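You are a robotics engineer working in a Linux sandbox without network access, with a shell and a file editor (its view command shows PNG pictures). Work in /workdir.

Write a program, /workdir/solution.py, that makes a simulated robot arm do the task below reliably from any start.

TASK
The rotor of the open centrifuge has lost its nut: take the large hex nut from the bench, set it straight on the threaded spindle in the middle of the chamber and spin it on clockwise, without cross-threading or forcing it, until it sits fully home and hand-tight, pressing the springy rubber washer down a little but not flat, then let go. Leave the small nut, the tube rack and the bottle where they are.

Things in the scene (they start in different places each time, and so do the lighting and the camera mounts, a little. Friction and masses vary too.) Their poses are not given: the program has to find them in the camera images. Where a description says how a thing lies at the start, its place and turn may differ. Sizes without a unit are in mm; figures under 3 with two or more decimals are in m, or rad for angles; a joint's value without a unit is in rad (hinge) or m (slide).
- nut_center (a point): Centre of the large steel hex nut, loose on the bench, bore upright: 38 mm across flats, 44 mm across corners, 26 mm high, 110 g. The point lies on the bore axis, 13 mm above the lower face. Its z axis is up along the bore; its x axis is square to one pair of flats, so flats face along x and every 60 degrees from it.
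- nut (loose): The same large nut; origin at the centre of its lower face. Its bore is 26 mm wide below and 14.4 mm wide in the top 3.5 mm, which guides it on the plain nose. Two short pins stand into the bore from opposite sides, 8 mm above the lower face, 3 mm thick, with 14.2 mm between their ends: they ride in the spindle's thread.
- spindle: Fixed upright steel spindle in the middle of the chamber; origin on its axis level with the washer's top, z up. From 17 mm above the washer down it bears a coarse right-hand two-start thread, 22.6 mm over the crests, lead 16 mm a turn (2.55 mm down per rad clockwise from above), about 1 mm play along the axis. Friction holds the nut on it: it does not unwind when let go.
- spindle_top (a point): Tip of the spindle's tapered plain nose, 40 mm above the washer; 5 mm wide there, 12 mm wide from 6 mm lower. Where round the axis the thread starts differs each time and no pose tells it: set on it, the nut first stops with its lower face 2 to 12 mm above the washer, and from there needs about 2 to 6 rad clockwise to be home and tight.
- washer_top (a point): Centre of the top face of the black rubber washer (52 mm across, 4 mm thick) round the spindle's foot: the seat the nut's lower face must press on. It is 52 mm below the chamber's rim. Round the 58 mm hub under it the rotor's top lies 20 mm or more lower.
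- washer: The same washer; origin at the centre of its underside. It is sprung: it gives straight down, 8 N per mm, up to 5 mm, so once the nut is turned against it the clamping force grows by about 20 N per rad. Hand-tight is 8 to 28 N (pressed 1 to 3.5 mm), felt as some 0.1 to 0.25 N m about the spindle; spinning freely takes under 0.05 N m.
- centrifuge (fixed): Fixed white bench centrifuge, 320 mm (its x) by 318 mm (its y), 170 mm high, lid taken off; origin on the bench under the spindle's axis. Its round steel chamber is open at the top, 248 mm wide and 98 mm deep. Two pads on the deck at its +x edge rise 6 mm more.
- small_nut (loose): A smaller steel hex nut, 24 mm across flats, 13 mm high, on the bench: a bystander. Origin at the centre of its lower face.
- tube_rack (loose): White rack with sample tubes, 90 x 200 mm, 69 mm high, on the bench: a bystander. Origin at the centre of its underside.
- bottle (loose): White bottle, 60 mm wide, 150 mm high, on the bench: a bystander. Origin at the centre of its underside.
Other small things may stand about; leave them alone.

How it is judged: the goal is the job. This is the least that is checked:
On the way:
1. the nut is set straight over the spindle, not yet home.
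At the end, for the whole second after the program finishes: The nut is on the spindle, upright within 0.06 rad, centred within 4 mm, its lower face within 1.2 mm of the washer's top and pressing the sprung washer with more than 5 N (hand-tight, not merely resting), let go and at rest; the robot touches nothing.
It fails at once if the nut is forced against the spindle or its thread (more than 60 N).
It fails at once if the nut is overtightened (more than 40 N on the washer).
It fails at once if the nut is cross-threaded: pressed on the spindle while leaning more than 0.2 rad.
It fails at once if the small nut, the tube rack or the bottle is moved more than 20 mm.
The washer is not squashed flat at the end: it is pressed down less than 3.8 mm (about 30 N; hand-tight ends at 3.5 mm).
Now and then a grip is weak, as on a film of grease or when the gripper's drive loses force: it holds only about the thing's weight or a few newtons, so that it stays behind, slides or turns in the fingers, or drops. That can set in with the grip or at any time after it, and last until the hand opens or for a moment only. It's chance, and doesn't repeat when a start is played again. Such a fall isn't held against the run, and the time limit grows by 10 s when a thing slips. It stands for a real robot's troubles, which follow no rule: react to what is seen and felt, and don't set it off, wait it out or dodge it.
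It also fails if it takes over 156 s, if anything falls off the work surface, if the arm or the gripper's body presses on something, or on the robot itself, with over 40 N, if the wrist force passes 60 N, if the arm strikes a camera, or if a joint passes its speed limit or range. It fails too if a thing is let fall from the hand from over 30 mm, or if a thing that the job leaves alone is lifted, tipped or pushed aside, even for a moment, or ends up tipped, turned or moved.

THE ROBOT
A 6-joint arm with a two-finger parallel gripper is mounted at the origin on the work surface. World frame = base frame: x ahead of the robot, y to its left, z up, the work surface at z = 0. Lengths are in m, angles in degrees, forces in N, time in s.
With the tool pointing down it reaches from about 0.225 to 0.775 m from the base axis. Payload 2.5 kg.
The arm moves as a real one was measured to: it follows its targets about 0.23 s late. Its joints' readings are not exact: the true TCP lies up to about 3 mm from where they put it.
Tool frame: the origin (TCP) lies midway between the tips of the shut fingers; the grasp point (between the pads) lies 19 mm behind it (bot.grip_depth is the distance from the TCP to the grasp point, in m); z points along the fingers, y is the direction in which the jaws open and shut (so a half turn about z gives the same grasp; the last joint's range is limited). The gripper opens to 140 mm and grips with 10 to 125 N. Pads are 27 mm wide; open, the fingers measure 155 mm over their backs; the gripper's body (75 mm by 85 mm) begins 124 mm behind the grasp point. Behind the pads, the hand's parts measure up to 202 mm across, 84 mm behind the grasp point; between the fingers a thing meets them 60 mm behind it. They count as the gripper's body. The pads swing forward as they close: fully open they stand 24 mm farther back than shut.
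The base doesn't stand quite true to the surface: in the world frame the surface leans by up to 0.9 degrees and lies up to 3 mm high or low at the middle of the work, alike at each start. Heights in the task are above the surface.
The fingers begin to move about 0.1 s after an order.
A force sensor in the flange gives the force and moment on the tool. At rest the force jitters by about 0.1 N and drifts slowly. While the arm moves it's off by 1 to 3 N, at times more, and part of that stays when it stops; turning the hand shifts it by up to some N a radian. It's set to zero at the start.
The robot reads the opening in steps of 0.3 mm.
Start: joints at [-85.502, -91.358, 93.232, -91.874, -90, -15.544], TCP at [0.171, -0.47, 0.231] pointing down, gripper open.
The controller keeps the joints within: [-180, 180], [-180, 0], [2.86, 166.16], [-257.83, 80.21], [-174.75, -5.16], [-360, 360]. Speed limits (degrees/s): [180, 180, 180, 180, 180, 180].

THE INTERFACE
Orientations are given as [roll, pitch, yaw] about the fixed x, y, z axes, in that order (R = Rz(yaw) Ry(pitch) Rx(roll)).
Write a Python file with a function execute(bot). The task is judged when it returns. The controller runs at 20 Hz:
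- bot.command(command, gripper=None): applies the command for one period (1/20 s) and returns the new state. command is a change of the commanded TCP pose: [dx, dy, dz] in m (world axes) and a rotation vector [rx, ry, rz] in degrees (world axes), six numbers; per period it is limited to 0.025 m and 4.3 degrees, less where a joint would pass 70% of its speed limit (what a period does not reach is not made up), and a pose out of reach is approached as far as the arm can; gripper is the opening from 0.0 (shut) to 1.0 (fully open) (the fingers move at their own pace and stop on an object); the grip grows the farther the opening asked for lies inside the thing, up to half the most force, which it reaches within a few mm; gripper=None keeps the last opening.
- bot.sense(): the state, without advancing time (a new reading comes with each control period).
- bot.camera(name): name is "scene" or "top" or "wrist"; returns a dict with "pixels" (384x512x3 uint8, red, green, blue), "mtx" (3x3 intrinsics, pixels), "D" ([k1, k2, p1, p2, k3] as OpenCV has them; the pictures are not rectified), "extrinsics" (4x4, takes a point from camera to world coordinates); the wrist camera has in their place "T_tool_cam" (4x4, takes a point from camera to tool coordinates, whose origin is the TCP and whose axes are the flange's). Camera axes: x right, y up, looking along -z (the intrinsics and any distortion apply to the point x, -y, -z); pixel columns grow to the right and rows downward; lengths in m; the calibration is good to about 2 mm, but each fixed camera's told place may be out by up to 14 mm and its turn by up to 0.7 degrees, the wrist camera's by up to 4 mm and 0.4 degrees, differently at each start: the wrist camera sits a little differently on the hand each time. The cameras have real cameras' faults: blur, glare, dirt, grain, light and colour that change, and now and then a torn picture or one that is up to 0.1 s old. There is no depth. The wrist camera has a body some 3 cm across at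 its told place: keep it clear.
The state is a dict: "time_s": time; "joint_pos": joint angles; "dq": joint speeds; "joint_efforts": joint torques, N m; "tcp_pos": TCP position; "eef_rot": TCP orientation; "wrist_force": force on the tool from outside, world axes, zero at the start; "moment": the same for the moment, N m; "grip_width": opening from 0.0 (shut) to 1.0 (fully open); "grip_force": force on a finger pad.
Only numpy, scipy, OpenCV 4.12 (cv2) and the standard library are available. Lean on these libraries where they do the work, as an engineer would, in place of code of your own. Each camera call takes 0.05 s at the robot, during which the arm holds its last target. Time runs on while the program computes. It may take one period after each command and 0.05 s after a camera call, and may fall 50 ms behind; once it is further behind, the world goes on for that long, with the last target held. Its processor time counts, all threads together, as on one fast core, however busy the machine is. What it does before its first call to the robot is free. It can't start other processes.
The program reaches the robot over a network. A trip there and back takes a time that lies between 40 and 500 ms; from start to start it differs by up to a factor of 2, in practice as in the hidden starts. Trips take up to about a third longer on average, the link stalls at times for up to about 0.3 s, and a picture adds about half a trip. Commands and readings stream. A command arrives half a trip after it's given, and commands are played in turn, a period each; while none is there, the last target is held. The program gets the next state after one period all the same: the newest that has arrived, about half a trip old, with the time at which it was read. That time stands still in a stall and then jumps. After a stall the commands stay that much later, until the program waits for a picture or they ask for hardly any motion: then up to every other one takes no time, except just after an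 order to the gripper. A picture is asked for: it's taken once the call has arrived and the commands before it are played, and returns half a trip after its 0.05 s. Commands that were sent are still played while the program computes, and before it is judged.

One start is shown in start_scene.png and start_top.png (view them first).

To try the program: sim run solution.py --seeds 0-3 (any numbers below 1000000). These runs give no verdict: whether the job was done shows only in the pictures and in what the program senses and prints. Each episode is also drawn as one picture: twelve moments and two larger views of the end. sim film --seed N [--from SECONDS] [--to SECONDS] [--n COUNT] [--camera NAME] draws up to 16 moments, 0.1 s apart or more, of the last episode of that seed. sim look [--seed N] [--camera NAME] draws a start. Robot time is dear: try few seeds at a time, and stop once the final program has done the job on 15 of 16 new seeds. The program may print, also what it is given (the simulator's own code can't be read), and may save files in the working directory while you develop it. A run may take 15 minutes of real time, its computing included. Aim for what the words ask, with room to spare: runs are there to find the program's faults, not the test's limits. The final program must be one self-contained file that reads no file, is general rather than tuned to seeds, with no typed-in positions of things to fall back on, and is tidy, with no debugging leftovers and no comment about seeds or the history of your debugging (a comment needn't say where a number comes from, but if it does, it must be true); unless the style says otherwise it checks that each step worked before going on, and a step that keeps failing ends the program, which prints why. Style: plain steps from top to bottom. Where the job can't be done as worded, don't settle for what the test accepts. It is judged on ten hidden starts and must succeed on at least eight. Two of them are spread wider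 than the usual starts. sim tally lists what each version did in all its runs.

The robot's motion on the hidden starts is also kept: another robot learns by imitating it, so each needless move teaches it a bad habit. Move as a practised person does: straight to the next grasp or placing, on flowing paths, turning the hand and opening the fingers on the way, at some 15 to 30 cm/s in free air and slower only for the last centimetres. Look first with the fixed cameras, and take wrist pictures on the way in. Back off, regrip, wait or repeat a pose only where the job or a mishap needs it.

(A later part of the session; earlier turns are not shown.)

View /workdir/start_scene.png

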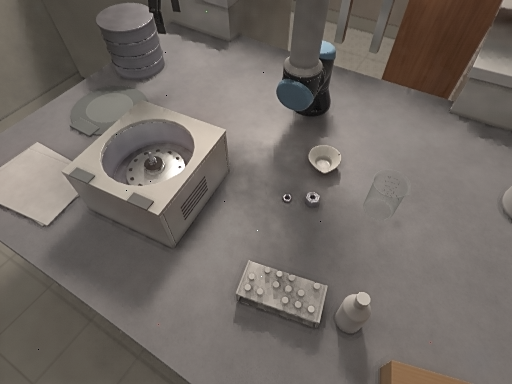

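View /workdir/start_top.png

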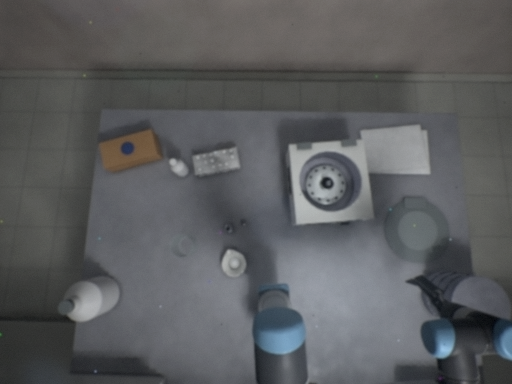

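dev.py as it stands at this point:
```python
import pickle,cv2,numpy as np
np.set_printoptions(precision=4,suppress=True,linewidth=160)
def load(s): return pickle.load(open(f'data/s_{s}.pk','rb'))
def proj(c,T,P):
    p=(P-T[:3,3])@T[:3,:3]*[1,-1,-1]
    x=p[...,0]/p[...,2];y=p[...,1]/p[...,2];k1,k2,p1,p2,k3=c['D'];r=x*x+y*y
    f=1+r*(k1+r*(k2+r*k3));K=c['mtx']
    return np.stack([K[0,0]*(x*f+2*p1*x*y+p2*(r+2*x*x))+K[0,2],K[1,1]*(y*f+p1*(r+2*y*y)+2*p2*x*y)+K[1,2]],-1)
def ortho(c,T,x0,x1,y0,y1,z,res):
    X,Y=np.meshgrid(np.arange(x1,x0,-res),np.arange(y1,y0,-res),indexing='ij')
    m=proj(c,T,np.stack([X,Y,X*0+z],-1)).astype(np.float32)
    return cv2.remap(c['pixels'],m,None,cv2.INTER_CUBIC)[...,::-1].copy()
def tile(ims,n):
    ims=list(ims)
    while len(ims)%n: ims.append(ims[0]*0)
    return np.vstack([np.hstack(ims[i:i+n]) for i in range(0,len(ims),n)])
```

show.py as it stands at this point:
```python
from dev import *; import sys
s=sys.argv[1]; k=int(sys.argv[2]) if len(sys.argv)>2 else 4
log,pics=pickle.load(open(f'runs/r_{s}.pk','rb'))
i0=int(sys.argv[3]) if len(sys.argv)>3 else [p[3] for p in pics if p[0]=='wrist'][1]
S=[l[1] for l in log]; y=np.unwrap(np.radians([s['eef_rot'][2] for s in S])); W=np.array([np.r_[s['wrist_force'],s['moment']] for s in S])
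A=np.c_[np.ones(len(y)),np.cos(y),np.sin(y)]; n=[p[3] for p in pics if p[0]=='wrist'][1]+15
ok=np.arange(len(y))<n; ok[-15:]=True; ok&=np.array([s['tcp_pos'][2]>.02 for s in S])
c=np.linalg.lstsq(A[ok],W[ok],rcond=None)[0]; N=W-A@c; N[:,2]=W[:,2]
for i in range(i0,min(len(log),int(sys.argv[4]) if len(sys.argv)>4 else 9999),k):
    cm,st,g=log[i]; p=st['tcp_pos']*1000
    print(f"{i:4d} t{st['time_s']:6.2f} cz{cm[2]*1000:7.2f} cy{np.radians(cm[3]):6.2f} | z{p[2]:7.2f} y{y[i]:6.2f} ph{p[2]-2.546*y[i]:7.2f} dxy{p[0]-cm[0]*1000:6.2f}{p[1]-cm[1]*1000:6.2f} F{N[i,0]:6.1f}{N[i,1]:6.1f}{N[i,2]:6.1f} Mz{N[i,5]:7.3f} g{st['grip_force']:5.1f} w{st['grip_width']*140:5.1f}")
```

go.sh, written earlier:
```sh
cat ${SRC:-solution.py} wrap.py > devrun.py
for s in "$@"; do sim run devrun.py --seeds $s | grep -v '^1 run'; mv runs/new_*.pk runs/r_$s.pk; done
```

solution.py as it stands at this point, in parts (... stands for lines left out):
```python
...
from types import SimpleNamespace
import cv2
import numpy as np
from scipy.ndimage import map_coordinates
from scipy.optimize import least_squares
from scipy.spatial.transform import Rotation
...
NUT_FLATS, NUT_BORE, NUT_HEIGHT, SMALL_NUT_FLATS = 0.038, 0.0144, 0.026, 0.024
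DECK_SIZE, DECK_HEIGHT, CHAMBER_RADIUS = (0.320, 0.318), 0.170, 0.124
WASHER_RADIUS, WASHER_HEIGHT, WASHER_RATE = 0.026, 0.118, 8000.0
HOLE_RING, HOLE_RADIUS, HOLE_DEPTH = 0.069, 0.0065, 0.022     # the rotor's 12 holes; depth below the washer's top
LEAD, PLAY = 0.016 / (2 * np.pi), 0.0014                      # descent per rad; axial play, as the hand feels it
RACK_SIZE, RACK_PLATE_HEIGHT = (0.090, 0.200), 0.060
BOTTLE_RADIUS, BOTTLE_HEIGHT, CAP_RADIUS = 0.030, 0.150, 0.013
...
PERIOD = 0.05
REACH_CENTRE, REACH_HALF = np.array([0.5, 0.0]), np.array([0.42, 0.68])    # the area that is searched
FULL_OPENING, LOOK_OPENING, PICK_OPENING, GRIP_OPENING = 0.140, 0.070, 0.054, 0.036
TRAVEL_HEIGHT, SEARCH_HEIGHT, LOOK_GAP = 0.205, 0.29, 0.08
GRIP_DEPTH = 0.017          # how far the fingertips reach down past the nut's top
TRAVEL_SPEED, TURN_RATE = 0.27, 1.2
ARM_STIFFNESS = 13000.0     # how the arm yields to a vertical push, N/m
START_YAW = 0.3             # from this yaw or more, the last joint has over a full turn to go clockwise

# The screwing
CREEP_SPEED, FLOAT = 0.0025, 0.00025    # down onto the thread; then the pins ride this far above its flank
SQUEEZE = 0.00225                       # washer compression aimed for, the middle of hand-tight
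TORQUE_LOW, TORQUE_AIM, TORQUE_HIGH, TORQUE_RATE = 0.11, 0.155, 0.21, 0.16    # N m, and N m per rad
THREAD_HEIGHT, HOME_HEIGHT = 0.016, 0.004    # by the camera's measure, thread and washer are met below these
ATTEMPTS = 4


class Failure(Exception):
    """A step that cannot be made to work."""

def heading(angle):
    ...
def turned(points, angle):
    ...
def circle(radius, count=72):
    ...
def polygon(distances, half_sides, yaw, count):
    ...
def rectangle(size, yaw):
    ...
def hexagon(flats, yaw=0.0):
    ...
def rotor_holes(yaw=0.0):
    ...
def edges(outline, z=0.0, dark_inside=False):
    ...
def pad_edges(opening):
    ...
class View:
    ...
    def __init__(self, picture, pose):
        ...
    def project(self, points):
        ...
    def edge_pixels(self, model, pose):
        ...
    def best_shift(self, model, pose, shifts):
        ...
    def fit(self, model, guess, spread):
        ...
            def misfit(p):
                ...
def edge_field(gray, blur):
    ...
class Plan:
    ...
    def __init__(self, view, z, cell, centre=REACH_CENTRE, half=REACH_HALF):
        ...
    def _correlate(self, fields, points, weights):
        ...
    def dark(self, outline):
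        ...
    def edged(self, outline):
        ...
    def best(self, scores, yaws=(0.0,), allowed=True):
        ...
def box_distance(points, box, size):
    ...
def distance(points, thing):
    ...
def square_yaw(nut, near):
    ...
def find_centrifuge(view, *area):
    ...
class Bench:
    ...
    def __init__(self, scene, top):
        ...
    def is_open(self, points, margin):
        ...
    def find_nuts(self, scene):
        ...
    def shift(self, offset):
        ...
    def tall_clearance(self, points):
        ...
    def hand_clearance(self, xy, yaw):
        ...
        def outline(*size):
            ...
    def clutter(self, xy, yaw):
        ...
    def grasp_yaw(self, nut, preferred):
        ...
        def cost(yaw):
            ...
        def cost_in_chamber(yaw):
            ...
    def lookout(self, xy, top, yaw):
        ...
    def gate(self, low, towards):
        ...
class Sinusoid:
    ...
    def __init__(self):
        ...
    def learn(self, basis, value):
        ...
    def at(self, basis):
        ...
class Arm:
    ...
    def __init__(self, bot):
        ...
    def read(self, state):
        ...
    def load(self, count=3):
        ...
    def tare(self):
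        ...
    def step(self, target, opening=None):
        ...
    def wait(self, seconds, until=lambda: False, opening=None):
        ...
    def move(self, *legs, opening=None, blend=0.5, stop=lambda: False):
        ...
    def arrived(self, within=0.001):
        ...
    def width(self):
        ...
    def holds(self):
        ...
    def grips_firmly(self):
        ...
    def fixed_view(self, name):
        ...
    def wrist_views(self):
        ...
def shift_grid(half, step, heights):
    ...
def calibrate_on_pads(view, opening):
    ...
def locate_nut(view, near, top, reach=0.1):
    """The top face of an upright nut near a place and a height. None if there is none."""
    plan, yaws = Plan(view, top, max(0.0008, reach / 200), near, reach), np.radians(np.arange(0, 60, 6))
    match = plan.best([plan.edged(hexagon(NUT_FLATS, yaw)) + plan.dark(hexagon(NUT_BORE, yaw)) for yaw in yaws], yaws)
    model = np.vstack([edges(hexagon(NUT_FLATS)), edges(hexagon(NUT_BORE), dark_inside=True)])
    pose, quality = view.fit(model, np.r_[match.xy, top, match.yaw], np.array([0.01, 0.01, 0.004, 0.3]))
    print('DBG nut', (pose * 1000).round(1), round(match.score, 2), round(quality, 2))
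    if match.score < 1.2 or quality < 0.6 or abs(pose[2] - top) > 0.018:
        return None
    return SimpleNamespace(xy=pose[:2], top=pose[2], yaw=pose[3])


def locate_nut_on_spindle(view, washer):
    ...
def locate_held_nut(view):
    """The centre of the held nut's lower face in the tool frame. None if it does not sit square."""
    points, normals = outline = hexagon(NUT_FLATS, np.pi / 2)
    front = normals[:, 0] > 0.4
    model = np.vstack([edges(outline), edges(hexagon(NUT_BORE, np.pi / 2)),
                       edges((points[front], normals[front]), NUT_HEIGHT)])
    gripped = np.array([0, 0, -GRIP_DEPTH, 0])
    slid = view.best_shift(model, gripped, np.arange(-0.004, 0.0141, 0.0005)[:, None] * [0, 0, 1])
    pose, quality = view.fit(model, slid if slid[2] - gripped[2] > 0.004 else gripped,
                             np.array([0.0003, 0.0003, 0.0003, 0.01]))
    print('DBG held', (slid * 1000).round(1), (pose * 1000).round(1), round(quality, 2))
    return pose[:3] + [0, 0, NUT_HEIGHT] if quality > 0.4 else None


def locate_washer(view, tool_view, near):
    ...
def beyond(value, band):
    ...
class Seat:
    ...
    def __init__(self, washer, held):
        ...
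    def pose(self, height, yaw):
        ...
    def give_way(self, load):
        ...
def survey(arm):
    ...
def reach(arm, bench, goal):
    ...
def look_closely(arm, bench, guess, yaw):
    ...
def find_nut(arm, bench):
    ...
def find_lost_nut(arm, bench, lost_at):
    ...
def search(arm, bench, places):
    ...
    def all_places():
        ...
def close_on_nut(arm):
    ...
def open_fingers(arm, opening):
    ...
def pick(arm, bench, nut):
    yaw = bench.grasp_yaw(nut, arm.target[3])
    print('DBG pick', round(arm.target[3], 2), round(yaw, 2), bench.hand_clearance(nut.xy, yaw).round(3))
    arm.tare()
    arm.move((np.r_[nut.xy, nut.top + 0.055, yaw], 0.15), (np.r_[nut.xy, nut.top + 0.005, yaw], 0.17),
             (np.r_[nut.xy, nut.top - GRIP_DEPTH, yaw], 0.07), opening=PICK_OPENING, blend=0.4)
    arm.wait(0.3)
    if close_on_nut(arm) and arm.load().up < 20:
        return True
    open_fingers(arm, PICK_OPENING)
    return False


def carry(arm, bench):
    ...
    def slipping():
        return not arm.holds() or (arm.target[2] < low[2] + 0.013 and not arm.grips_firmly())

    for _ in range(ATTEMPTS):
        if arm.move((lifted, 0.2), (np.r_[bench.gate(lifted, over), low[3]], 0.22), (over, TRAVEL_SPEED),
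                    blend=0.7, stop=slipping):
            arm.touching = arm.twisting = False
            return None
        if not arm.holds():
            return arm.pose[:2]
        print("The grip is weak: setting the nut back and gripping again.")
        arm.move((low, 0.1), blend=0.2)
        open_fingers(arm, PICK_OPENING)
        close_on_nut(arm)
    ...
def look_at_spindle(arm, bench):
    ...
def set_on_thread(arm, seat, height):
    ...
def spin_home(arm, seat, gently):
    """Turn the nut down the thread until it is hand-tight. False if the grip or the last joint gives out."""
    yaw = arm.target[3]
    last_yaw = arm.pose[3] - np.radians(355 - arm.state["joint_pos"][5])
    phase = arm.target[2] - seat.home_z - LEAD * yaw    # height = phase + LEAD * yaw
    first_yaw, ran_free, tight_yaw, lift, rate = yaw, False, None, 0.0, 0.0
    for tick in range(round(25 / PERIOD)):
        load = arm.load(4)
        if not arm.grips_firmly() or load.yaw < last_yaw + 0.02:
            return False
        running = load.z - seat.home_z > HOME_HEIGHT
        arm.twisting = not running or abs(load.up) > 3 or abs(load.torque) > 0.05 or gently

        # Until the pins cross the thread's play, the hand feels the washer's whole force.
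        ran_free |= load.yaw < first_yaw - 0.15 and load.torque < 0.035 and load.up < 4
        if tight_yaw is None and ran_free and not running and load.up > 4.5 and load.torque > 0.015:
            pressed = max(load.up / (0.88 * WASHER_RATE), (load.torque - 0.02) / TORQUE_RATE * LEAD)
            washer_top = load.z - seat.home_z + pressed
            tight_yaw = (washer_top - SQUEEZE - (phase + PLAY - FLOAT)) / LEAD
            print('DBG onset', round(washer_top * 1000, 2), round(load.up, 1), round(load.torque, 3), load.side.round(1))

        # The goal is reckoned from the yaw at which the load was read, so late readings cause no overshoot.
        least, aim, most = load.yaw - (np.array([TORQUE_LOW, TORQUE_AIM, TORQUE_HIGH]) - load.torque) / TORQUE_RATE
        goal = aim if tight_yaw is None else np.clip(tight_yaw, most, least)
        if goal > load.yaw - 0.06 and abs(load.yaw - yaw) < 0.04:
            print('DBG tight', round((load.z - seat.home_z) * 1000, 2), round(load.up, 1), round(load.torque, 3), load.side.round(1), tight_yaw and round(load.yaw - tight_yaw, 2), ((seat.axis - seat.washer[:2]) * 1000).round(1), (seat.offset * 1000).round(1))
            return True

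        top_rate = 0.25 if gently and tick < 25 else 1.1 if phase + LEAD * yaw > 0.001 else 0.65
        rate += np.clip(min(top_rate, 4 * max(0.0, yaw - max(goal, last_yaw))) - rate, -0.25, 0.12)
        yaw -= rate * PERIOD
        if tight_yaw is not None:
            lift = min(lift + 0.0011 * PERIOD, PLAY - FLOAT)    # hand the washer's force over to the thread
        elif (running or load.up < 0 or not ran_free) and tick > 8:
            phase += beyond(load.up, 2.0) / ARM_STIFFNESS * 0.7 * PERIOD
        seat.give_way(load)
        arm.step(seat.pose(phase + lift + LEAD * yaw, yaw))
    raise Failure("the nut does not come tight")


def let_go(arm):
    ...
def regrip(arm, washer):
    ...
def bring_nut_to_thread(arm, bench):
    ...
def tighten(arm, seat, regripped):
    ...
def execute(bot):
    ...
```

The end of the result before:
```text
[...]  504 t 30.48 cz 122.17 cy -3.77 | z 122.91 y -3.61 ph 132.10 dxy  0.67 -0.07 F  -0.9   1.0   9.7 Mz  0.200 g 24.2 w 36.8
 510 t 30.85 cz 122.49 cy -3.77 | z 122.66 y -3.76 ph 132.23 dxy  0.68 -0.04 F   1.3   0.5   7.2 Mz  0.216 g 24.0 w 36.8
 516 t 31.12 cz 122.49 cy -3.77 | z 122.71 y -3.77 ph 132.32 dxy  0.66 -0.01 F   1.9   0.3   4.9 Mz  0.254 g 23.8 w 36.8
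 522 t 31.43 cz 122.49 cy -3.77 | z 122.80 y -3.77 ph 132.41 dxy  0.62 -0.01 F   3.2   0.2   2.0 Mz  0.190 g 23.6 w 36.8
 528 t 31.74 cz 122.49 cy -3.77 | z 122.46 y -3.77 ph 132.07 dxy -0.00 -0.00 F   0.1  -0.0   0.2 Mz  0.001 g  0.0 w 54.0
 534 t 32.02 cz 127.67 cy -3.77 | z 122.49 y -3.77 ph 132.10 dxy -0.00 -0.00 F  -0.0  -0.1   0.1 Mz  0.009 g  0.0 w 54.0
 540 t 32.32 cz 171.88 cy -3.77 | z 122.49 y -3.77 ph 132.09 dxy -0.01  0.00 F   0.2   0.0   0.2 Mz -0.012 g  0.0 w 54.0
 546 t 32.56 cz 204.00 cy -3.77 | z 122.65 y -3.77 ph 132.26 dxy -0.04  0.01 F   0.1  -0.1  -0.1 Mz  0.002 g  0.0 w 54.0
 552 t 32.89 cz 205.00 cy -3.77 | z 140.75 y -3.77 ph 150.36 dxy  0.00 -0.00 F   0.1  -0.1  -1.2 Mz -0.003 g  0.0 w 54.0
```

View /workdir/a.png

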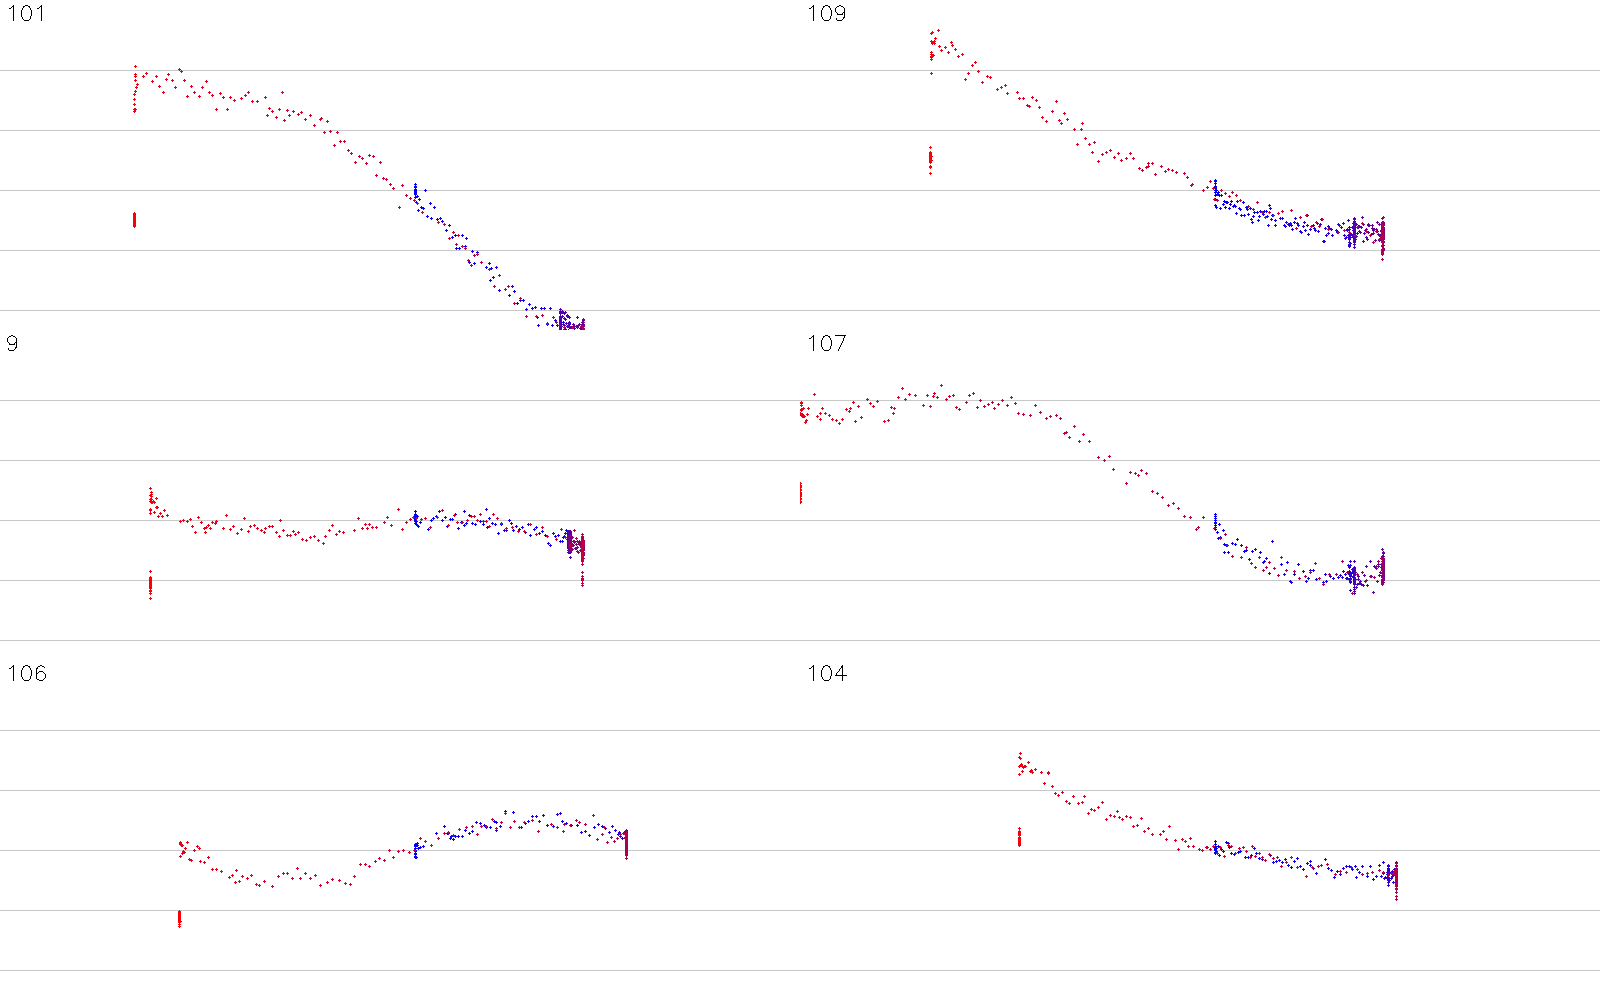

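```bash
cd /workdir; cat > t8.py <<'E'
from dev import *; import sys
E=[]
for s in [100,101,102,103,104,105,106,107,108,109,7,9,23,8,10,11,5,12,15,0,1,2,4]:
    log,pics=pickle.load(open(f'runs/r_{s}.pk','rb'))
    S=[l[1] for l in log]; y=np.unwrap(np.radians([s['eef_rot'][2] for s in S])); W=np.array([np.r_[s['wrist_force'],s['moment']] for s in S])
    z=np.array([s['tcp_pos'][2] for s in S]); g=np.array([s['grip_force'] for s in S]); t=np.array([s['time_s'] for s in S]); n=pics[-1][3]; idx=np.arange(len(y))
    new=np.r_[True,np.diff(t)>0]
    yf=y[-1]; i0=np.max(idx[(y>y[n:].max()-.03)]); fz0=W[n:n+10,2].mean()
    fz=np.convolve(W[:,2]-fz0,np.ones(4)/4)[:len(y)]
    pre=(idx<n+30)&((g<1)|(z>.02))&new
    spin=(idx>i0)&(fz<1.5)&(y>yf+.9)&new
    A=np.c_[np.ones(len(y)),np.cos(y),np.sin(y)]; truth=W[-12:,5].mean(); e=[]
    for wp,off,lam in ((1,0,.01),(.2,0,.01),(1,1,.01),(.3,1,.01),(.1,1,.01),(1,1,.3)):
        B=np.c_[A,off*(idx>i0)]; w=np.sqrt(pre*wp+spin); c=np.linalg.solve((B.T*w**2)@B+np.diag([1e-3,lam,lam,.5]),(B.T*w**2)@W[:,5]); e.append(truth-B[-1]@c)
    E.append(e); print(s,round(y[i0]-yf,1),spin.sum(),np.round(e,3))
print(np.std(E,0),np.abs(E).max(0))
E
python3 t8.py
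```

```text
100 5.0 92 [-0.002 -0.006 -0.003 -0.006 -0.01  -0.003]
101 4.1 59 [-0.033 -0.033 -0.032 -0.026 -0.025 -0.027]
102 4.6 79 [-0.006 -0.006 -0.007 -0.008 -0.01  -0.007]
103 5.2 89 [-0.003 -0.005 -0.001 -0.004 -0.006 -0.001]
104 3.4 56 [-0.004 -0.007 -0.005 -0.007 -0.01  -0.003]
105 4.7 81 [-0.012 -0.008 -0.016 -0.013 -0.01  -0.014]
106 4.0 60 [0.009 0.004 0.008 0.004 0.003 0.005]
107 5.3 96 [0.011 0.003 0.014 0.006 0.    0.014]
108 4.2 62 [-0.002 -0.007 -0.001 -0.004 -0.008 -0.002]
109 4.1 69 [-0.015 -0.003 -0.014 -0.007 -0.    -0.012]
7 3.6 50 [ 0.    -0.007 -0.002 -0.01  -0.017 -0.003]
9 3.9 66 [-0.011 -0.013 -0.011 -0.015 -0.019 -0.014]
23 3.8 61 [ 0.008 -0.006  0.008 -0.005 -0.018  0.002]
8 3.0 45 [-0.007 -0.009 -0.014 -0.016 -0.017  0.006]
10 4.5 76 [ 0.004  0.003  0.002 -0.    -0.003  0.002]
11 4.0 74 [ 0.001  0.    -0.    -0.001 -0.002 -0.001]
5 5.3 90 [0.004 0.004 0.006 0.005 0.005 0.007]
12 4.5 65 [-0.001  0.    -0.002 -0.001 -0.    -0.002]
15 3.8 34 [-0.004 -0.008  0.003  0.001 -0.002  0.005]
0 3.1 47 [-0.006 -0.018 -0.006 -0.014 -0.022 -0.003]
1 5.2 95 [-0.005 -0.005 -0.005 -0.005 -0.005 -0.004]
2 4.5 66 [-0.005 -0.003 -0.008 -0.005 -0.003 -0.007]
4 3.7 32 [-0.001 -0.007 -0.006 -0.011 -0.017 -0.006]
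[0.0088 0.0078 0.0094 0.0074 0.0083 0.0082] [0.0331 0.0326 0.0321 0.0258 0.0255 0.0268]
```

```bash
cd /workdir; python3 - <<'E'
s=open('solution.py').read()
def rep(a,b):
    global s
    assert a in s,a
    s=s.replace(a,b)
rep("""        arm.twisting = not running or abs(load.up) > 3 or abs(load.torque) > 0.05 or gently

        # Until the pins cross the thread's play, the hand feels the washer's whole force.
        ran_free |= load.yaw < first_yaw - 0.15 and load.torque < 0.035 and load.up < 4
        if tight_yaw is None and ran_free and not running and load.up > 4.5 and load.torque > 0.015:
""","""        unloaded = tight_yaw is None and abs(load.up) < 2 and abs(load.torque) < 0.04
        ran_free |= load.yaw < first_yaw - 0.15 and load.torque < 0.04 and load.up < 3.5
        arm.twisting = not (unloaded and ran_free)

        # Until the pins cross the thread's play, the hand feels the washer's whole force.
        if tight_yaw is None and ran_free and not running and load.up > 3.7 + min(0.4 * np.linalg.norm(load.side), 2):
""")
rep("goal = aim if tight_yaw is None else np.clip(tight_yaw, most, least)","goal = aim if tight_yaw is None else max(most, np.clip(least, tight_yaw - 0.2, tight_yaw))")
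rep("0.11, 0.155, 0.21, 0.16","0.105, 0.15, 0.21, 0.16")
rep("np.array([0.0003, 0.0003, 0.0003, 0.01])","np.array([0.001, 0.0005, 1e-5, 0.01])")
rep("""    match = plan.best([plan.edged(hexagon(NUT_FLATS, yaw)) + plan.dark(hexagon(NUT_BORE, yaw)) for yaw in yaws], yaws)
""","""    match = plan.best([plan.edged(hexagon(NUT_FLATS, yaw)) + plan.dark(hexagon(NUT_BORE, yaw))
                       - 0.5 * np.maximum(plan.edged(hexagon(SMALL_NUT_FLATS, yaw)), 0) for yaw in yaws], yaws)
""")
rep("if match.score < 1.2 or quality < 0.6 or abs(pose[2] - top) > 0.018:","if match.score < 1.25 or quality < 0.65 or abs(pose[2] - top) > 0.014:")
rep("""        open_fingers(arm, PICK_OPENING)
        nut = locate_nut_on""","""        open_fingers(arm, PICK_OPENING)
        arm.touching = arm.twisting = False
        nut = locate_nut_on""")
rep("THREAD_HEIGHT, HOME_HEIGHT = 0.016,","THREAD_HEIGHT, HOME_HEIGHT = 0.0155,")
open('solution.py','w').write(s)
E
f(){ echo "$1" > fault.txt; bash go.sh $2 | grep -v drawn | cut -c1-150; }
f "('wr==2 and z<.15',38.4,8)" 17; f "('wr==2 and yaw<-40',37.8,1000)" 18; f "('wr==2 and z<.1235 and yaw<0',37.85,1000)" 19;  f "('z>.07',38.4,8)" 21
```

```text
seed 17: ran (30.62 s, 2.26 s of it while the program computed)
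  peaks (forces smoothed over 0.04 s; joint_speed as a share of its limit): {'wrist_N': 16.28, 'joint_speed': 0.48}
  printed:
    DBG pads [ 2.1   0.38 -1.23] 0.98
    DBG nut [424.3 222.   20.3 479.6] 1.74 0.97
    DBG pick -1.05 -1.09 0.038
    DBG washer [ 594.8 -219.1  117.4  427.2] [  3. -11.] 0.78 0.94 106
    DBG held [  0.   0. -18.   0.] [  0.1  -0.1 -17.    3.3] 0.65
    FAULT 17.0 0.5947340805558332 -0.21931351829376156 0.14978175130016272
    DBG onspindle [ 594.3 -219.   143.7   40.9] [-0.5  0.1 26.3] 0.6 0.81
    DBG onset 0.62 4.1 0.043 [-0.5 -0.1]
    DBG tight -1.12 5.5 0.11 [-0.9 -0.4] 0.04 [-0.  0.] [0. 0.]
    DBG let go 0.101 0.009
    The nut is home and hand-tight.
seed 18: ran (44.65 s, 2.67 s of it while the program computed)
  peaks (forces smoothed over 0.04 s; joint_speed as a share of its limit): {'wrist_N': 18.59, 'joint_speed': 0.29}
  printed:
    DBG pads [-2.54  1.43 -1.68] 0.95
    DBG nut [425.5 306.9  20.9 553.1] 1.77 0.95
    DBG pick 0.0 0.03 0.065
    DBG washer [ 536.9 -187.8  116.1  257.3] [ -5. -14.] 0.76 0.98 96
    DBG held [  0.   0. -12.   0.] [ -0.   -0.3 -12.  -10.8] 0.48
    DBG contact -0.25 peak 18.3 [-6.3  3.3] -0.042
    FAULT 27.5333 0.5362220851829915 -0.18792621279822275 0.1272764138442634
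    The nut is not tight yet: taking a new hold.
    DBG onspindle [ 536.8 -189.8  144.9  390.2] [-0.1 -1.9 28.9] 0.39 0.89
    The nut is not tight yet: taking a new hold.
    DBG onspindle [ 536.4 -189.5  144.4  299.2] [-0.4  0.3 28.3] 0.37 0.85
    DBG onset 2.51 4.0 0.038 [0.1 0.3]
    DBG tight 0.56 6.9 0.167 [-0.9  3.4] 0.04 [-0.   0.1] [0.  0.1]
    DBG let go 0.139 0.028
    The nut is home and hand-tight.
seed 19: ran (38.65 s, 2.19 s of it while the program computed)
  peaks (forces smoothed over 0.04 s; joint_speed as a share of its limit): {'wrist_N': 16.13, 'joint_speed': 0.34}
  printed:
    DBG pads [-0.54 -1.3   0.77] 0.99
    DBG nut [503.5 433.5  23.3 205.3] 1.78 0.97
    DBG pick 0.7 0.73 0.077
    DBG washer [ 562.2 -127.4  116.7  241.6] [ -6. -11.] 0.72 0.98 94
    DBG held [  0.    0.  -17.5   0. ] [ -0.3   0.1 -17.  -12.6] 0.6
    DBG contact 9.17 peak 14.3 [-5.6  0.9] -0.036
    FAULT 27.8083 0.5619622684602693 -0.12732821658353477 0.12345368138607979
    DBG onset -0.94 4.3 0.039 [0.5 1. ]
    The nut is not tight yet: taking a new hold.
    DBG onspindle [ 562.  -127.7  142.1  606.3] [-0.2 -0.3 25.4] 0.52 0.82
    DBG tight -0.97 3.0 0.155 [-0.8 -0.6] None [-0. -0.] [ 0. -0.]
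    DBG let go 0.149 0.006
    The nut is home and hand-tight.
seed 21: ran (43.16 s, 2.01 s of it while the program computed)
  peaks (forces smoothed over 0.04 s; joint_speed as a share of its limit): {'wrist_N': 15.37, 'joint_speed': 0.32}
  printed:
    DBG pads [0.98 1.3  0.5 ] 0.98
    DBG nut [551.7 148.6  22.7 878.8] 1.75 0.98
    DBG pick 0.35 0.36 0.06
    FAULT 11.5083 0.5517411500639271 0.14827992363095088 0.07100087340496172
    The nut is not in the fingers: looking for it.
    DBG nut [559.3 131.4  23.4 873.7] 1.71 0.97
    DBG pick 0.36 0.35 0.046
    DBG washer [ 551.7 -161.   117.   264.4] [-4. -3.] 0.78 0.92 98
    DBG held [  0.   0. -18.   0.] [ -0.1  -0.4 -17.    6.9] 0.65
    DBG contact 6.8 peak 3.0 [-2.3  3.9] 0.07
    DBG contact 2.24 peak 15.6 [-3.9  2.1] -0.051
    DBG onset -1.58 4.4 0.025 [-0.5  1.5]
    DBG tight -3.71 2.1 0.131 [ 3.1 -0.2] 0.04 [-0.5  0.9] [-0.   0.1]
    DBG let go 0.122 0.008
    The nut is home and hand-tight.
```

```bash
cd /workdir; python3 show.py 17 4 275 | cut -c1-130; echo; python3 show.py 18 4 395 560 | cut -c1-130; python3 -c "
from dev import *
log,p=pickle.load(open('runs/r_18.pk','rb'));q=pickle.load(open('runs/r_17.pk','rb'))[1]
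cv2.imwrite('a.png',tile([cv2.resize(x[1]['pixels'][160:280,150:310,::-1],None,fx=5,fy=5,interpolation=cv2.INTER_CUBIC) for x in p[3:6]+q[4:5]],2))"
```

View /workdir/a.png

```text
 275 t 20.49 cz 140.03 cy  0.30 | z 140.02 y  0.30 ph 139.26 dxy  0.00 -0.00 F  -0.1   0.1   0.2 Mz  0.000 g  0.0 w 54.0
 279 t 20.62 cz 139.93 cy  0.45 | z 140.02 y  0.30 ph 139.26 dxy  0.22 -0.17 F  -0.1   0.3   0.3 Mz -0.000 g  0.0 w 54.0
 283 t 20.89 cz 133.71 cy  0.56 | z 140.02 y  0.30 ph 139.26 dxy  0.39 -0.30 F  -0.1   0.1   0.4 Mz  0.002 g  0.0 w 54.0
 287 t 21.08 cz 126.88 cy  0.56 | z 140.02 y  0.30 ph 139.26 dxy  0.39 -0.30 F  -0.1   0.1   0.2 Mz -0.013 g  0.0 w 54.0
 291 t 21.25 cz 126.74 cy  0.56 | z 140.03 y  0.32 ph 139.21 dxy  0.37 -0.28 F   0.1   0.2   0.4 Mz  0.008 g  0.0 w 54.0
 295 t 21.50 cz 126.74 cy  0.56 | z 139.04 y  0.46 ph 137.86 dxy  0.19 -0.13 F  -0.0   0.6   0.6 Mz  0.008 g  0.0 w 54.0
 299 t 21.71 cz 126.74 cy  0.56 | z 132.57 y  0.54 ph 131.19 dxy  0.05 -0.03 F  -0.3   0.6   0.3 Mz -0.004 g  0.0 w 54.0
 303 t 21.92 cz 126.74 cy  0.56 | z 127.97 y  0.56 ph 126.54 dxy -0.02  0.01 F   0.1   0.5   0.4 Mz  0.014 g  0.0 w 54.0
 307 t 22.12 cz 126.74 cy  0.56 | z 126.97 y  0.56 ph 125.53 dxy -0.01  0.00 F   0.0   0.3   0.5 Mz -0.021 g  0.0 w 54.0
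 311 t 22.29 cz 126.74 cy  0.56 | z 126.79 y  0.56 ph 125.35 dxy -0.00 -0.00 F  -0.1   0.5   0.4 Mz -0.004 g  0.0 w 54.0
 315 t 22.51 cz 126.74 cy  0.56 | z 126.74 y  0.56 ph 125.30 dxy -0.01  0.01 F  -0.1   0.4   0.5 Mz -0.015 g  0.0 w 54.0
 319 t 22.62 cz 126.74 cy  0.56 | z 126.74 y  0.56 ph 125.31 dxy -0.00  0.00 F  -0.1   0.3   0.5 Mz -0.012 g  0.0 w 54.0
 323 t 22.80 cz 126.72 cy  0.56 | z 126.87 y  0.56 ph 125.43 dxy  0.02 -0.05 F  -0.5   0.3   2.1 Mz -0.007 g 22.6 w 36.8
 327 t 23.10 cz 126.60 cy  0.51 | z 126.87 y  0.56 ph 125.44 dxy  0.02 -0.05 F  -0.5   0.6   2.3 Mz -0.014 g 22.6 w 36.8
 331 t 23.31 cz 126.47 cy  0.46 | z 126.87 y  0.56 ph 125.43 dxy  0.02 -0.05 F  -0.5   0.5   2.1 Mz -0.002 g 22.6 w 36.8
 335 t 23.48 cz 126.34 cy  0.41 | z 126.86 y  0.56 ph 125.42 dxy  0.02 -0.04 F  -0.5   0.4   2.1 Mz -0.005 g 22.6 w 36.8
 339 t 23.69 cz 126.22 cy  0.36 | z 126.85 y  0.55 ph 125.45 dxy  0.06 -0.06 F  -0.1   0.0   1.9 Mz  0.020 g 22.6 w 36.8
 343 t 23.86 cz 126.09 cy  0.31 | z 126.78 y  0.52 ph 125.46 dxy  0.06 -0.07 F  -0.6  -0.3   2.3 Mz  0.009 g 22.6 w 36.8
 347 t 24.04 cz 125.96 cy  0.26 | z 126.69 y  0.47 ph 125.49 dxy  0.06 -0.08 F   0.0  -0.0   2.7 Mz  0.016 g 22.7 w 36.8
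 351 t 24.31 cz 125.70 cy  0.15 | z 126.58 y  0.41 ph 125.54 dxy  0.06 -0.10 F  -0.3  -0.3   2.9 Mz  0.045 g 22.7 w 36.8
 355 t 24.48 cz 125.37 cy  0.02 | z 126.50 y  0.36 ph 125.58 dxy  0.07 -0.12 F  -0.6  -0.1   3.0 Mz  0.045 g 22.8 w 36.8
 359 t 24.65 cz 125.04 cy -0.11 | z 126.44 y  0.32 ph 125.62 dxy  0.08 -0.13 F  -0.6   0.1   4.1 Mz  0.045 g 22.8 w 36.8
 363 t 24.90 cz 124.87 cy -0.24 | z 126.33 y  0.25 ph 125.69 dxy  0.10 -0.15 F  -0.2   0.2   5.1 Mz  0.047 g 22.9 w 36.8
 367 t 25.03 cz 124.76 cy -0.37 | z 126.23 y  0.19 ph 125.75 dxy  0.13 -0.17 F  -0.7   0.1   5.0 Mz  0.050 g 22.9 w 36.8
 371 t 25.29 cz 124.65 cy -0.50 | z 126.00 y  0.03 ph 125.93 dxy  0.20 -0.21 F  -0.5  -0.3   7.0 Mz  0.058 g 23.1 w 36.8
 375 t 25.51 cz 124.62 cy -0.59 | z 125.82 y -0.11 ph 126.10 dxy  0.26 -0.25 F  -1.0  -0.1   8.8 Mz  0.060 g 23.2 w 36.8
 379 t 25.66 cz 124.74 cy -0.63 | z 125.75 y -0.21 ph 126.27 dxy  0.30 -0.27 F  -1.3   0.2   9.3 Mz  0.069 g 23.2 w 36.8
 383 t 25.81 cz 124.81 cy -0.65 | z 125.67 y -0.30 ph 126.44 dxy  0.31 -0.27 F  -1.8   0.2   8.9 Mz  0.082 g 23.2 w 36.8
 387 t 26.08 cz 124.79 cy -0.66 | z 125.45 y -0.48 ph 126.67 dxy  0.26 -0.27 F  -1.2  -0.6   8.0 Mz  0.097 g 23.2 w 36.8
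 391 t 26.25 cz 124.78 cy -0.66 | z 125.33 y -0.56 ph 126.76 dxy  0.23 -0.27 F  -1.2  -0.3   7.0 Mz  0.094 g 23.1 w 36.8
 395 t 26.52 cz 124.78 cy -0.66 | z 125.28 y -0.63 ph 126.87 dxy  0.16 -0.26 F  -1.1  -0.7   5.5 Mz  0.118 g 22.9 w 36.8
 399 t 26.69 cz 124.78 cy -0.66 | z 125.26 y -0.64 ph 126.90 dxy  0.15 -0.25 F  -0.7  -0.9   5.5 Mz  0.125 g 22.9 w 36.8
 403 t 26.82 cz 124.78 cy -0.66 | z 125.26 y -0.65 ph 126.92 dxy  0.14 -0.24 F  -0.8  -1.1   5.5 Mz  0.150 g 22.9 w 36.8
 407 t 27.10 cz 124.78 cy -0.66 | z 125.25 y -0.66 ph 126.92 dxy  0.14 -0.24 F  -0.8  -1.0   5.1 Mz  0.127 g 22.9 w 36.8
 411 t 27.32 cz 124.78 cy -0.66 | z 124.96 y -0.66 ph 126.64 dxy  0.02 -0.09 F   0.1  -0.0   0.3 Mz  0.021 g  0.0 w 46.8
 415 t 27.50 cz 124.78 cy -0.66 | z 124.78 y -0.66 ph 126.46 dxy -0.00  0.00 F   0.3   0.1   0.5 Mz -0.001 g  0.0 w 54.0
 419 t 27.70 cz 127.06 cy -0.66 | z 124.78 y -0.66 ph 126.45 dxy -0.00  0.00 F   0.3  -0.1   0.4 Mz  0.004 g  0.0 w 54.0
 423 t 27.88 cz 148.02 cy -0.66 | z 124.77 y -0.66 ph 126.45 dxy -0.00  0.00 F   0.2  -0.1   0.5 Mz  0.011 g  0.0 w 54.0
 427 t 28.10 cz 182.41 cy -0.66 | z 124.78 y -0.66 ph 126.45 dxy -0.00  0.00 F   0.2  -0.1   0.6 Mz  0.012 g  0.0 w 54.0
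 431 t 28.24 cz 202.85 cy -0.66 | z 124.78 y -0.66 ph 126.45 dxy -0.00  0.00 F   0.4   0.0   0.7 Mz  0.005 g  0.0 w 54.0
 435 t 28.52 cz 205.00 cy -0.66 | z 127.68 y -0.66 ph 129.36 dxy -0.09  0.05 F  -0.1  -0.3  -0.2 Mz -0.007 g  0.0 w 54.0
 439 t 28.65 cz 205.00 cy -0.66 | z 137.14 y -0.66 ph 138.82 dxy -0.06  0.03 F   0.0   0.0  -1.3 Mz -0.013 g  0.0 w 54.0

 395 t 24.88 cz 127.26 cy  0.30 | z 129.60 y  0.30 ph 128.83 dxy -0.02  0.03 F  -1.3  -0.6  -0.3 Mz -0.010 g 23.7 w 36.8
 399 t 25.18 cz 129.82 cy  0.30 | z 129.18 y  0.30 ph 128.42 dxy  0.01 -0.04 F  -2.0   0.5   4.2 Mz -0.013 g 24.2 w 36.8
 403 t 25.38 cz 129.82 cy  0.30 | z 128.97 y  0.30 ph 128.20 dxy  0.04 -0.09 F  -3.4   1.3   8.2 Mz -0.024 g 24.5 w 36.8
 407 t 25.56 cz 129.82 cy  0.30 | z 128.80 y  0.30 ph 128.04 dxy  0.08 -0.12 F  -4.4   2.2  12.0 Mz -0.035 g 24.8 w 36.8
 411 t 25.74 cz 129.82 cy  0.30 | z 128.63 y  0.30 ph 127.87 dxy  0.12 -0.16 F  -5.9   3.2  16.5 Mz -0.048 g 25.2 w 36.8
 415 t 25.99 cz 129.82 cy  0.30 | z 129.10 y  0.30 ph 128.34 dxy -0.02 -0.06 F  -1.7   0.7   3.6 Mz -0.003 g 24.1 w 36.8
 419 t 26.18 cz 129.73 cy  0.26 | z 129.51 y  0.30 ph 128.75 dxy -0.07 -0.01 F  -0.7  -0.1  -0.4 Mz  0.001 g 23.7 w 36.8
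 423 t 26.40 cz 129.43 cy  0.15 | z 129.65 y  0.30 ph 128.88 dxy -0.04 -0.01 F  -0.0  -0.0  -0.9 Mz  0.005 g 23.7 w 36.8
 427 t 26.58 cz 129.10 cy  0.02 | z 129.68 y  0.30 ph 128.91 dxy  0.00 -0.04 F  -0.3  -0.3  -1.1 Mz  0.003 g 23.7 w 36.8
 431 t 26.80 cz 128.77 cy -0.11 | z 129.68 y  0.30 ph 128.93 dxy  0.03 -0.09 F  -0.2  -0.2  -1.1 Mz  0.002 g 23.7 w 36.8
 435 t 26.98 cz 128.44 cy -0.25 | z 129.59 y  0.26 ph 128.93 dxy  0.04 -0.10 F   0.2   0.2  -1.4 Mz -0.005 g 23.7 w 36.8
 439 t 27.18 cz 128.10 cy -0.37 | z 129.36 y  0.17 ph 128.93 dxy  0.05 -0.10 F   0.1  -0.7  -1.3 Mz -0.004 g 23.7 w 36.8
 443 t 27.36 cz 127.77 cy -0.50 | z 129.07 y  0.06 ph 128.93 dxy  0.03 -0.13 F  -0.1  -0.3  -1.3 Mz  0.001 g 23.7 w 36.8
 447 t 27.43 cz 127.44 cy -0.63 | z 128.95 y  0.01 ph 128.93 dxy  0.03 -0.16 F   0.3   0.0  -1.0 Mz -0.004 g 23.7 w 36.8
 451 t 27.76 cz 127.11 cy -0.76 | z 128.41 y -0.20 ph 128.93 dxy -0.02 -0.14 F   0.2  -0.3  -0.5 Mz -0.003 g 23.7 w 36.8
 455 t 27.96 cz 126.78 cy -0.89 | z 128.09 y -0.33 ph 128.94 dxy -0.03 -0.15 F   0.4   0.8  -1.7 Mz  0.004 g 23.7 w 36.8
 459 t 28.18 cz 126.45 cy -1.02 | z 127.71 y -0.48 ph 128.93 dxy -0.08 -0.11 F   0.3   0.5  -1.3 Mz -0.015 g 23.7 w 36.8
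 463 t 28.38 cz 126.12 cy -1.15 | z 127.38 y -0.61 ph 128.94 dxy -0.10 -0.11 F  -0.2   0.5  -1.3 Mz -0.010 g 23.8 w 36.8
 467 t 28.59 cz 126.04 cy -1.19 | z 127.03 y -0.74 ph 128.92 dxy -0.11 -0.09 F  -0.3   1.2  -1.3 Mz -0.009 g  4.5 w 37.9
 471 t 28.71 cz 126.04 cy -1.19 | z 126.83 y -0.82 ph 128.92 dxy -0.12 -0.04 F   0.2   0.1  -1.3 Mz -0.018 g  4.5 w 37.9
 475 t 29.00 cz 126.04 cy -1.19 | z 126.34 y -1.01 ph 128.91 dxy -0.11  0.05 F   0.3   1.1  -1.8 Mz -0.015 g  4.5 w 37.9
 479 t 29.18 cz 126.04 cy -1.19 | z 126.09 y -1.12 ph 128.94 dxy -0.07  0.06 F  -0.0  -0.4  -0.2 Mz -0.021 g  0.0 w 41.8
 483 t 30.71 cz 126.43 cy -1.19 | z 126.03 y -1.19 ph 129.06 dxy -0.12  0.42 F   0.4   0.0   0.2 Mz -0.003 g  0.0 w 54.0
 487 t 30.81 cz 127.91 cy -1.18 | z 126.03 y -1.19 ph 129.06 dxy -0.54  2.02 F   0.2   0.0   0.1 Mz  0.007 g  0.0 w 54.0
 491 t 31.16 cz 127.92 cy -1.18 | z 126.03 y -1.19 ph 129.06 dxy -0.55  2.03 F   0.5   0.1   0.0 Mz -0.014 g  0.0 w 54.0
 495 t 31.32 cz 127.92 cy -1.18 | z 126.06 y -1.19 ph 129.09 dxy -0.55  1.98 F   0.3  -0.1  -0.2 Mz -0.021 g  0.0 w 54.0
 499 t 31.52 cz 127.92 cy -1.18 | z 126.89 y -1.18 ph 129.91 dxy -0.30  1.11 F   0.2   0.1   0.2 Mz -0.006 g  0.0 w 54.0
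 503 t 31.73 cz 127.92 cy -1.18 | z 127.70 y -1.18 ph 130.70 dxy -0.05  0.24 F   0.3   0.2   0.3 Mz  0.004 g  0.0 w 54.0
 507 t 31.88 cz 127.92 cy -1.18 | z 127.85 y -1.18 ph 130.85 dxy -0.02  0.08 F   0.0   0.2   0.1 Mz  0.007 g  0.0 w 54.0
 511 t 32.17 cz 127.92 cy -1.18 | z 127.91 y -1.18 ph 130.91 dxy -0.01  0.01 F   0.0   0.4   0.2 Mz -0.003 g  0.0 w 54.0
 515 t 32.37 cz 127.92 cy -1.18 | z 127.92 y -1.18 ph 130.92 dxy -0.00  0.00 F   0.0   0.3  -0.0 Mz -0.008 g  0.0 w 54.0
 519 t 32.52 cz 127.90 cy -1.19 | z 128.06 y -1.18 ph 131.06 dxy  0.08  0.02 F  -0.4   0.9   2.0 Mz  0.011 g 22.1 w 36.8
 523 t 32.77 cz 127.78 cy -1.24 | z 128.06 y -1.18 ph 131.07 dxy  0.08  0.03 F  -0.3   0.8   1.9 Mz -0.001 g 22.1 w 36.8
 527 t 32.97 cz 127.65 cy -1.29 | z 128.01 y -1.18 ph 131.01 dxy  0.11  0.03 F   0.6   0.5   0.6 Mz  0.009 g 10.4 w 37.4
 531 t 33.12 cz 127.65 cy -1.29 | z 128.00 y -1.18 ph 131.00 dxy  0.12  0.03 F   0.5   0.7   0.4 Mz  0.010 g  9.9 w 37.4
 535 t 33.38 cz 127.65 cy -1.29 | z 127.97 y -1.19 ph 131.00 dxy  0.09  0.04 F   0.2   0.4   0.9 Mz  0.018 g  9.9 w 37.4
 539 t 33.58 cz 127.65 cy -1.29 | z 127.93 y -1.22 ph 131.05 dxy  0.08  0.06 F   0.2   1.3   1.3 Mz  0.009 g 22.0 w 36.8
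 543 t 33.74 cz 127.65 cy -1.29 | z 127.86 y -1.26 ph 131.07 dxy  0.09  0.07 F   0.1   1.3   2.0 Mz  0.018 g 22.1 w 36.8
 547 t 35.22 cz 127.63 cy -1.29 | z 127.65 y -1.29 ph 130.92 dxy  0.02 -0.01 F   0.1  -0.1   0.6 Mz  0.002 g  0.0 w 54.0
 551 t 35.39 cz 127.37 cy -1.27 | z 127.65 y -1.29 ph 130.92 dxy  0.41 -0.28 F  -0.1   0.0   0.4 Mz -0.016 g  0.0 w 54.0
 555 t 35.60 cz 127.36 cy -1.27 | z 127.65 y -1.29 ph 130.92 dxy  0.43 -0.30 F  -0.2   0.1   0.4 Mz -0.006 g  0.0 w 54.0
 559 t 35.79 cz 127.36 cy -1.27 | z 127.65 y -1.29 ph 130.92 dxy  0.43 -0.30 F  -0.2  -0.0   0.3 Mz -0.000 g  0.0 w 54.0
```

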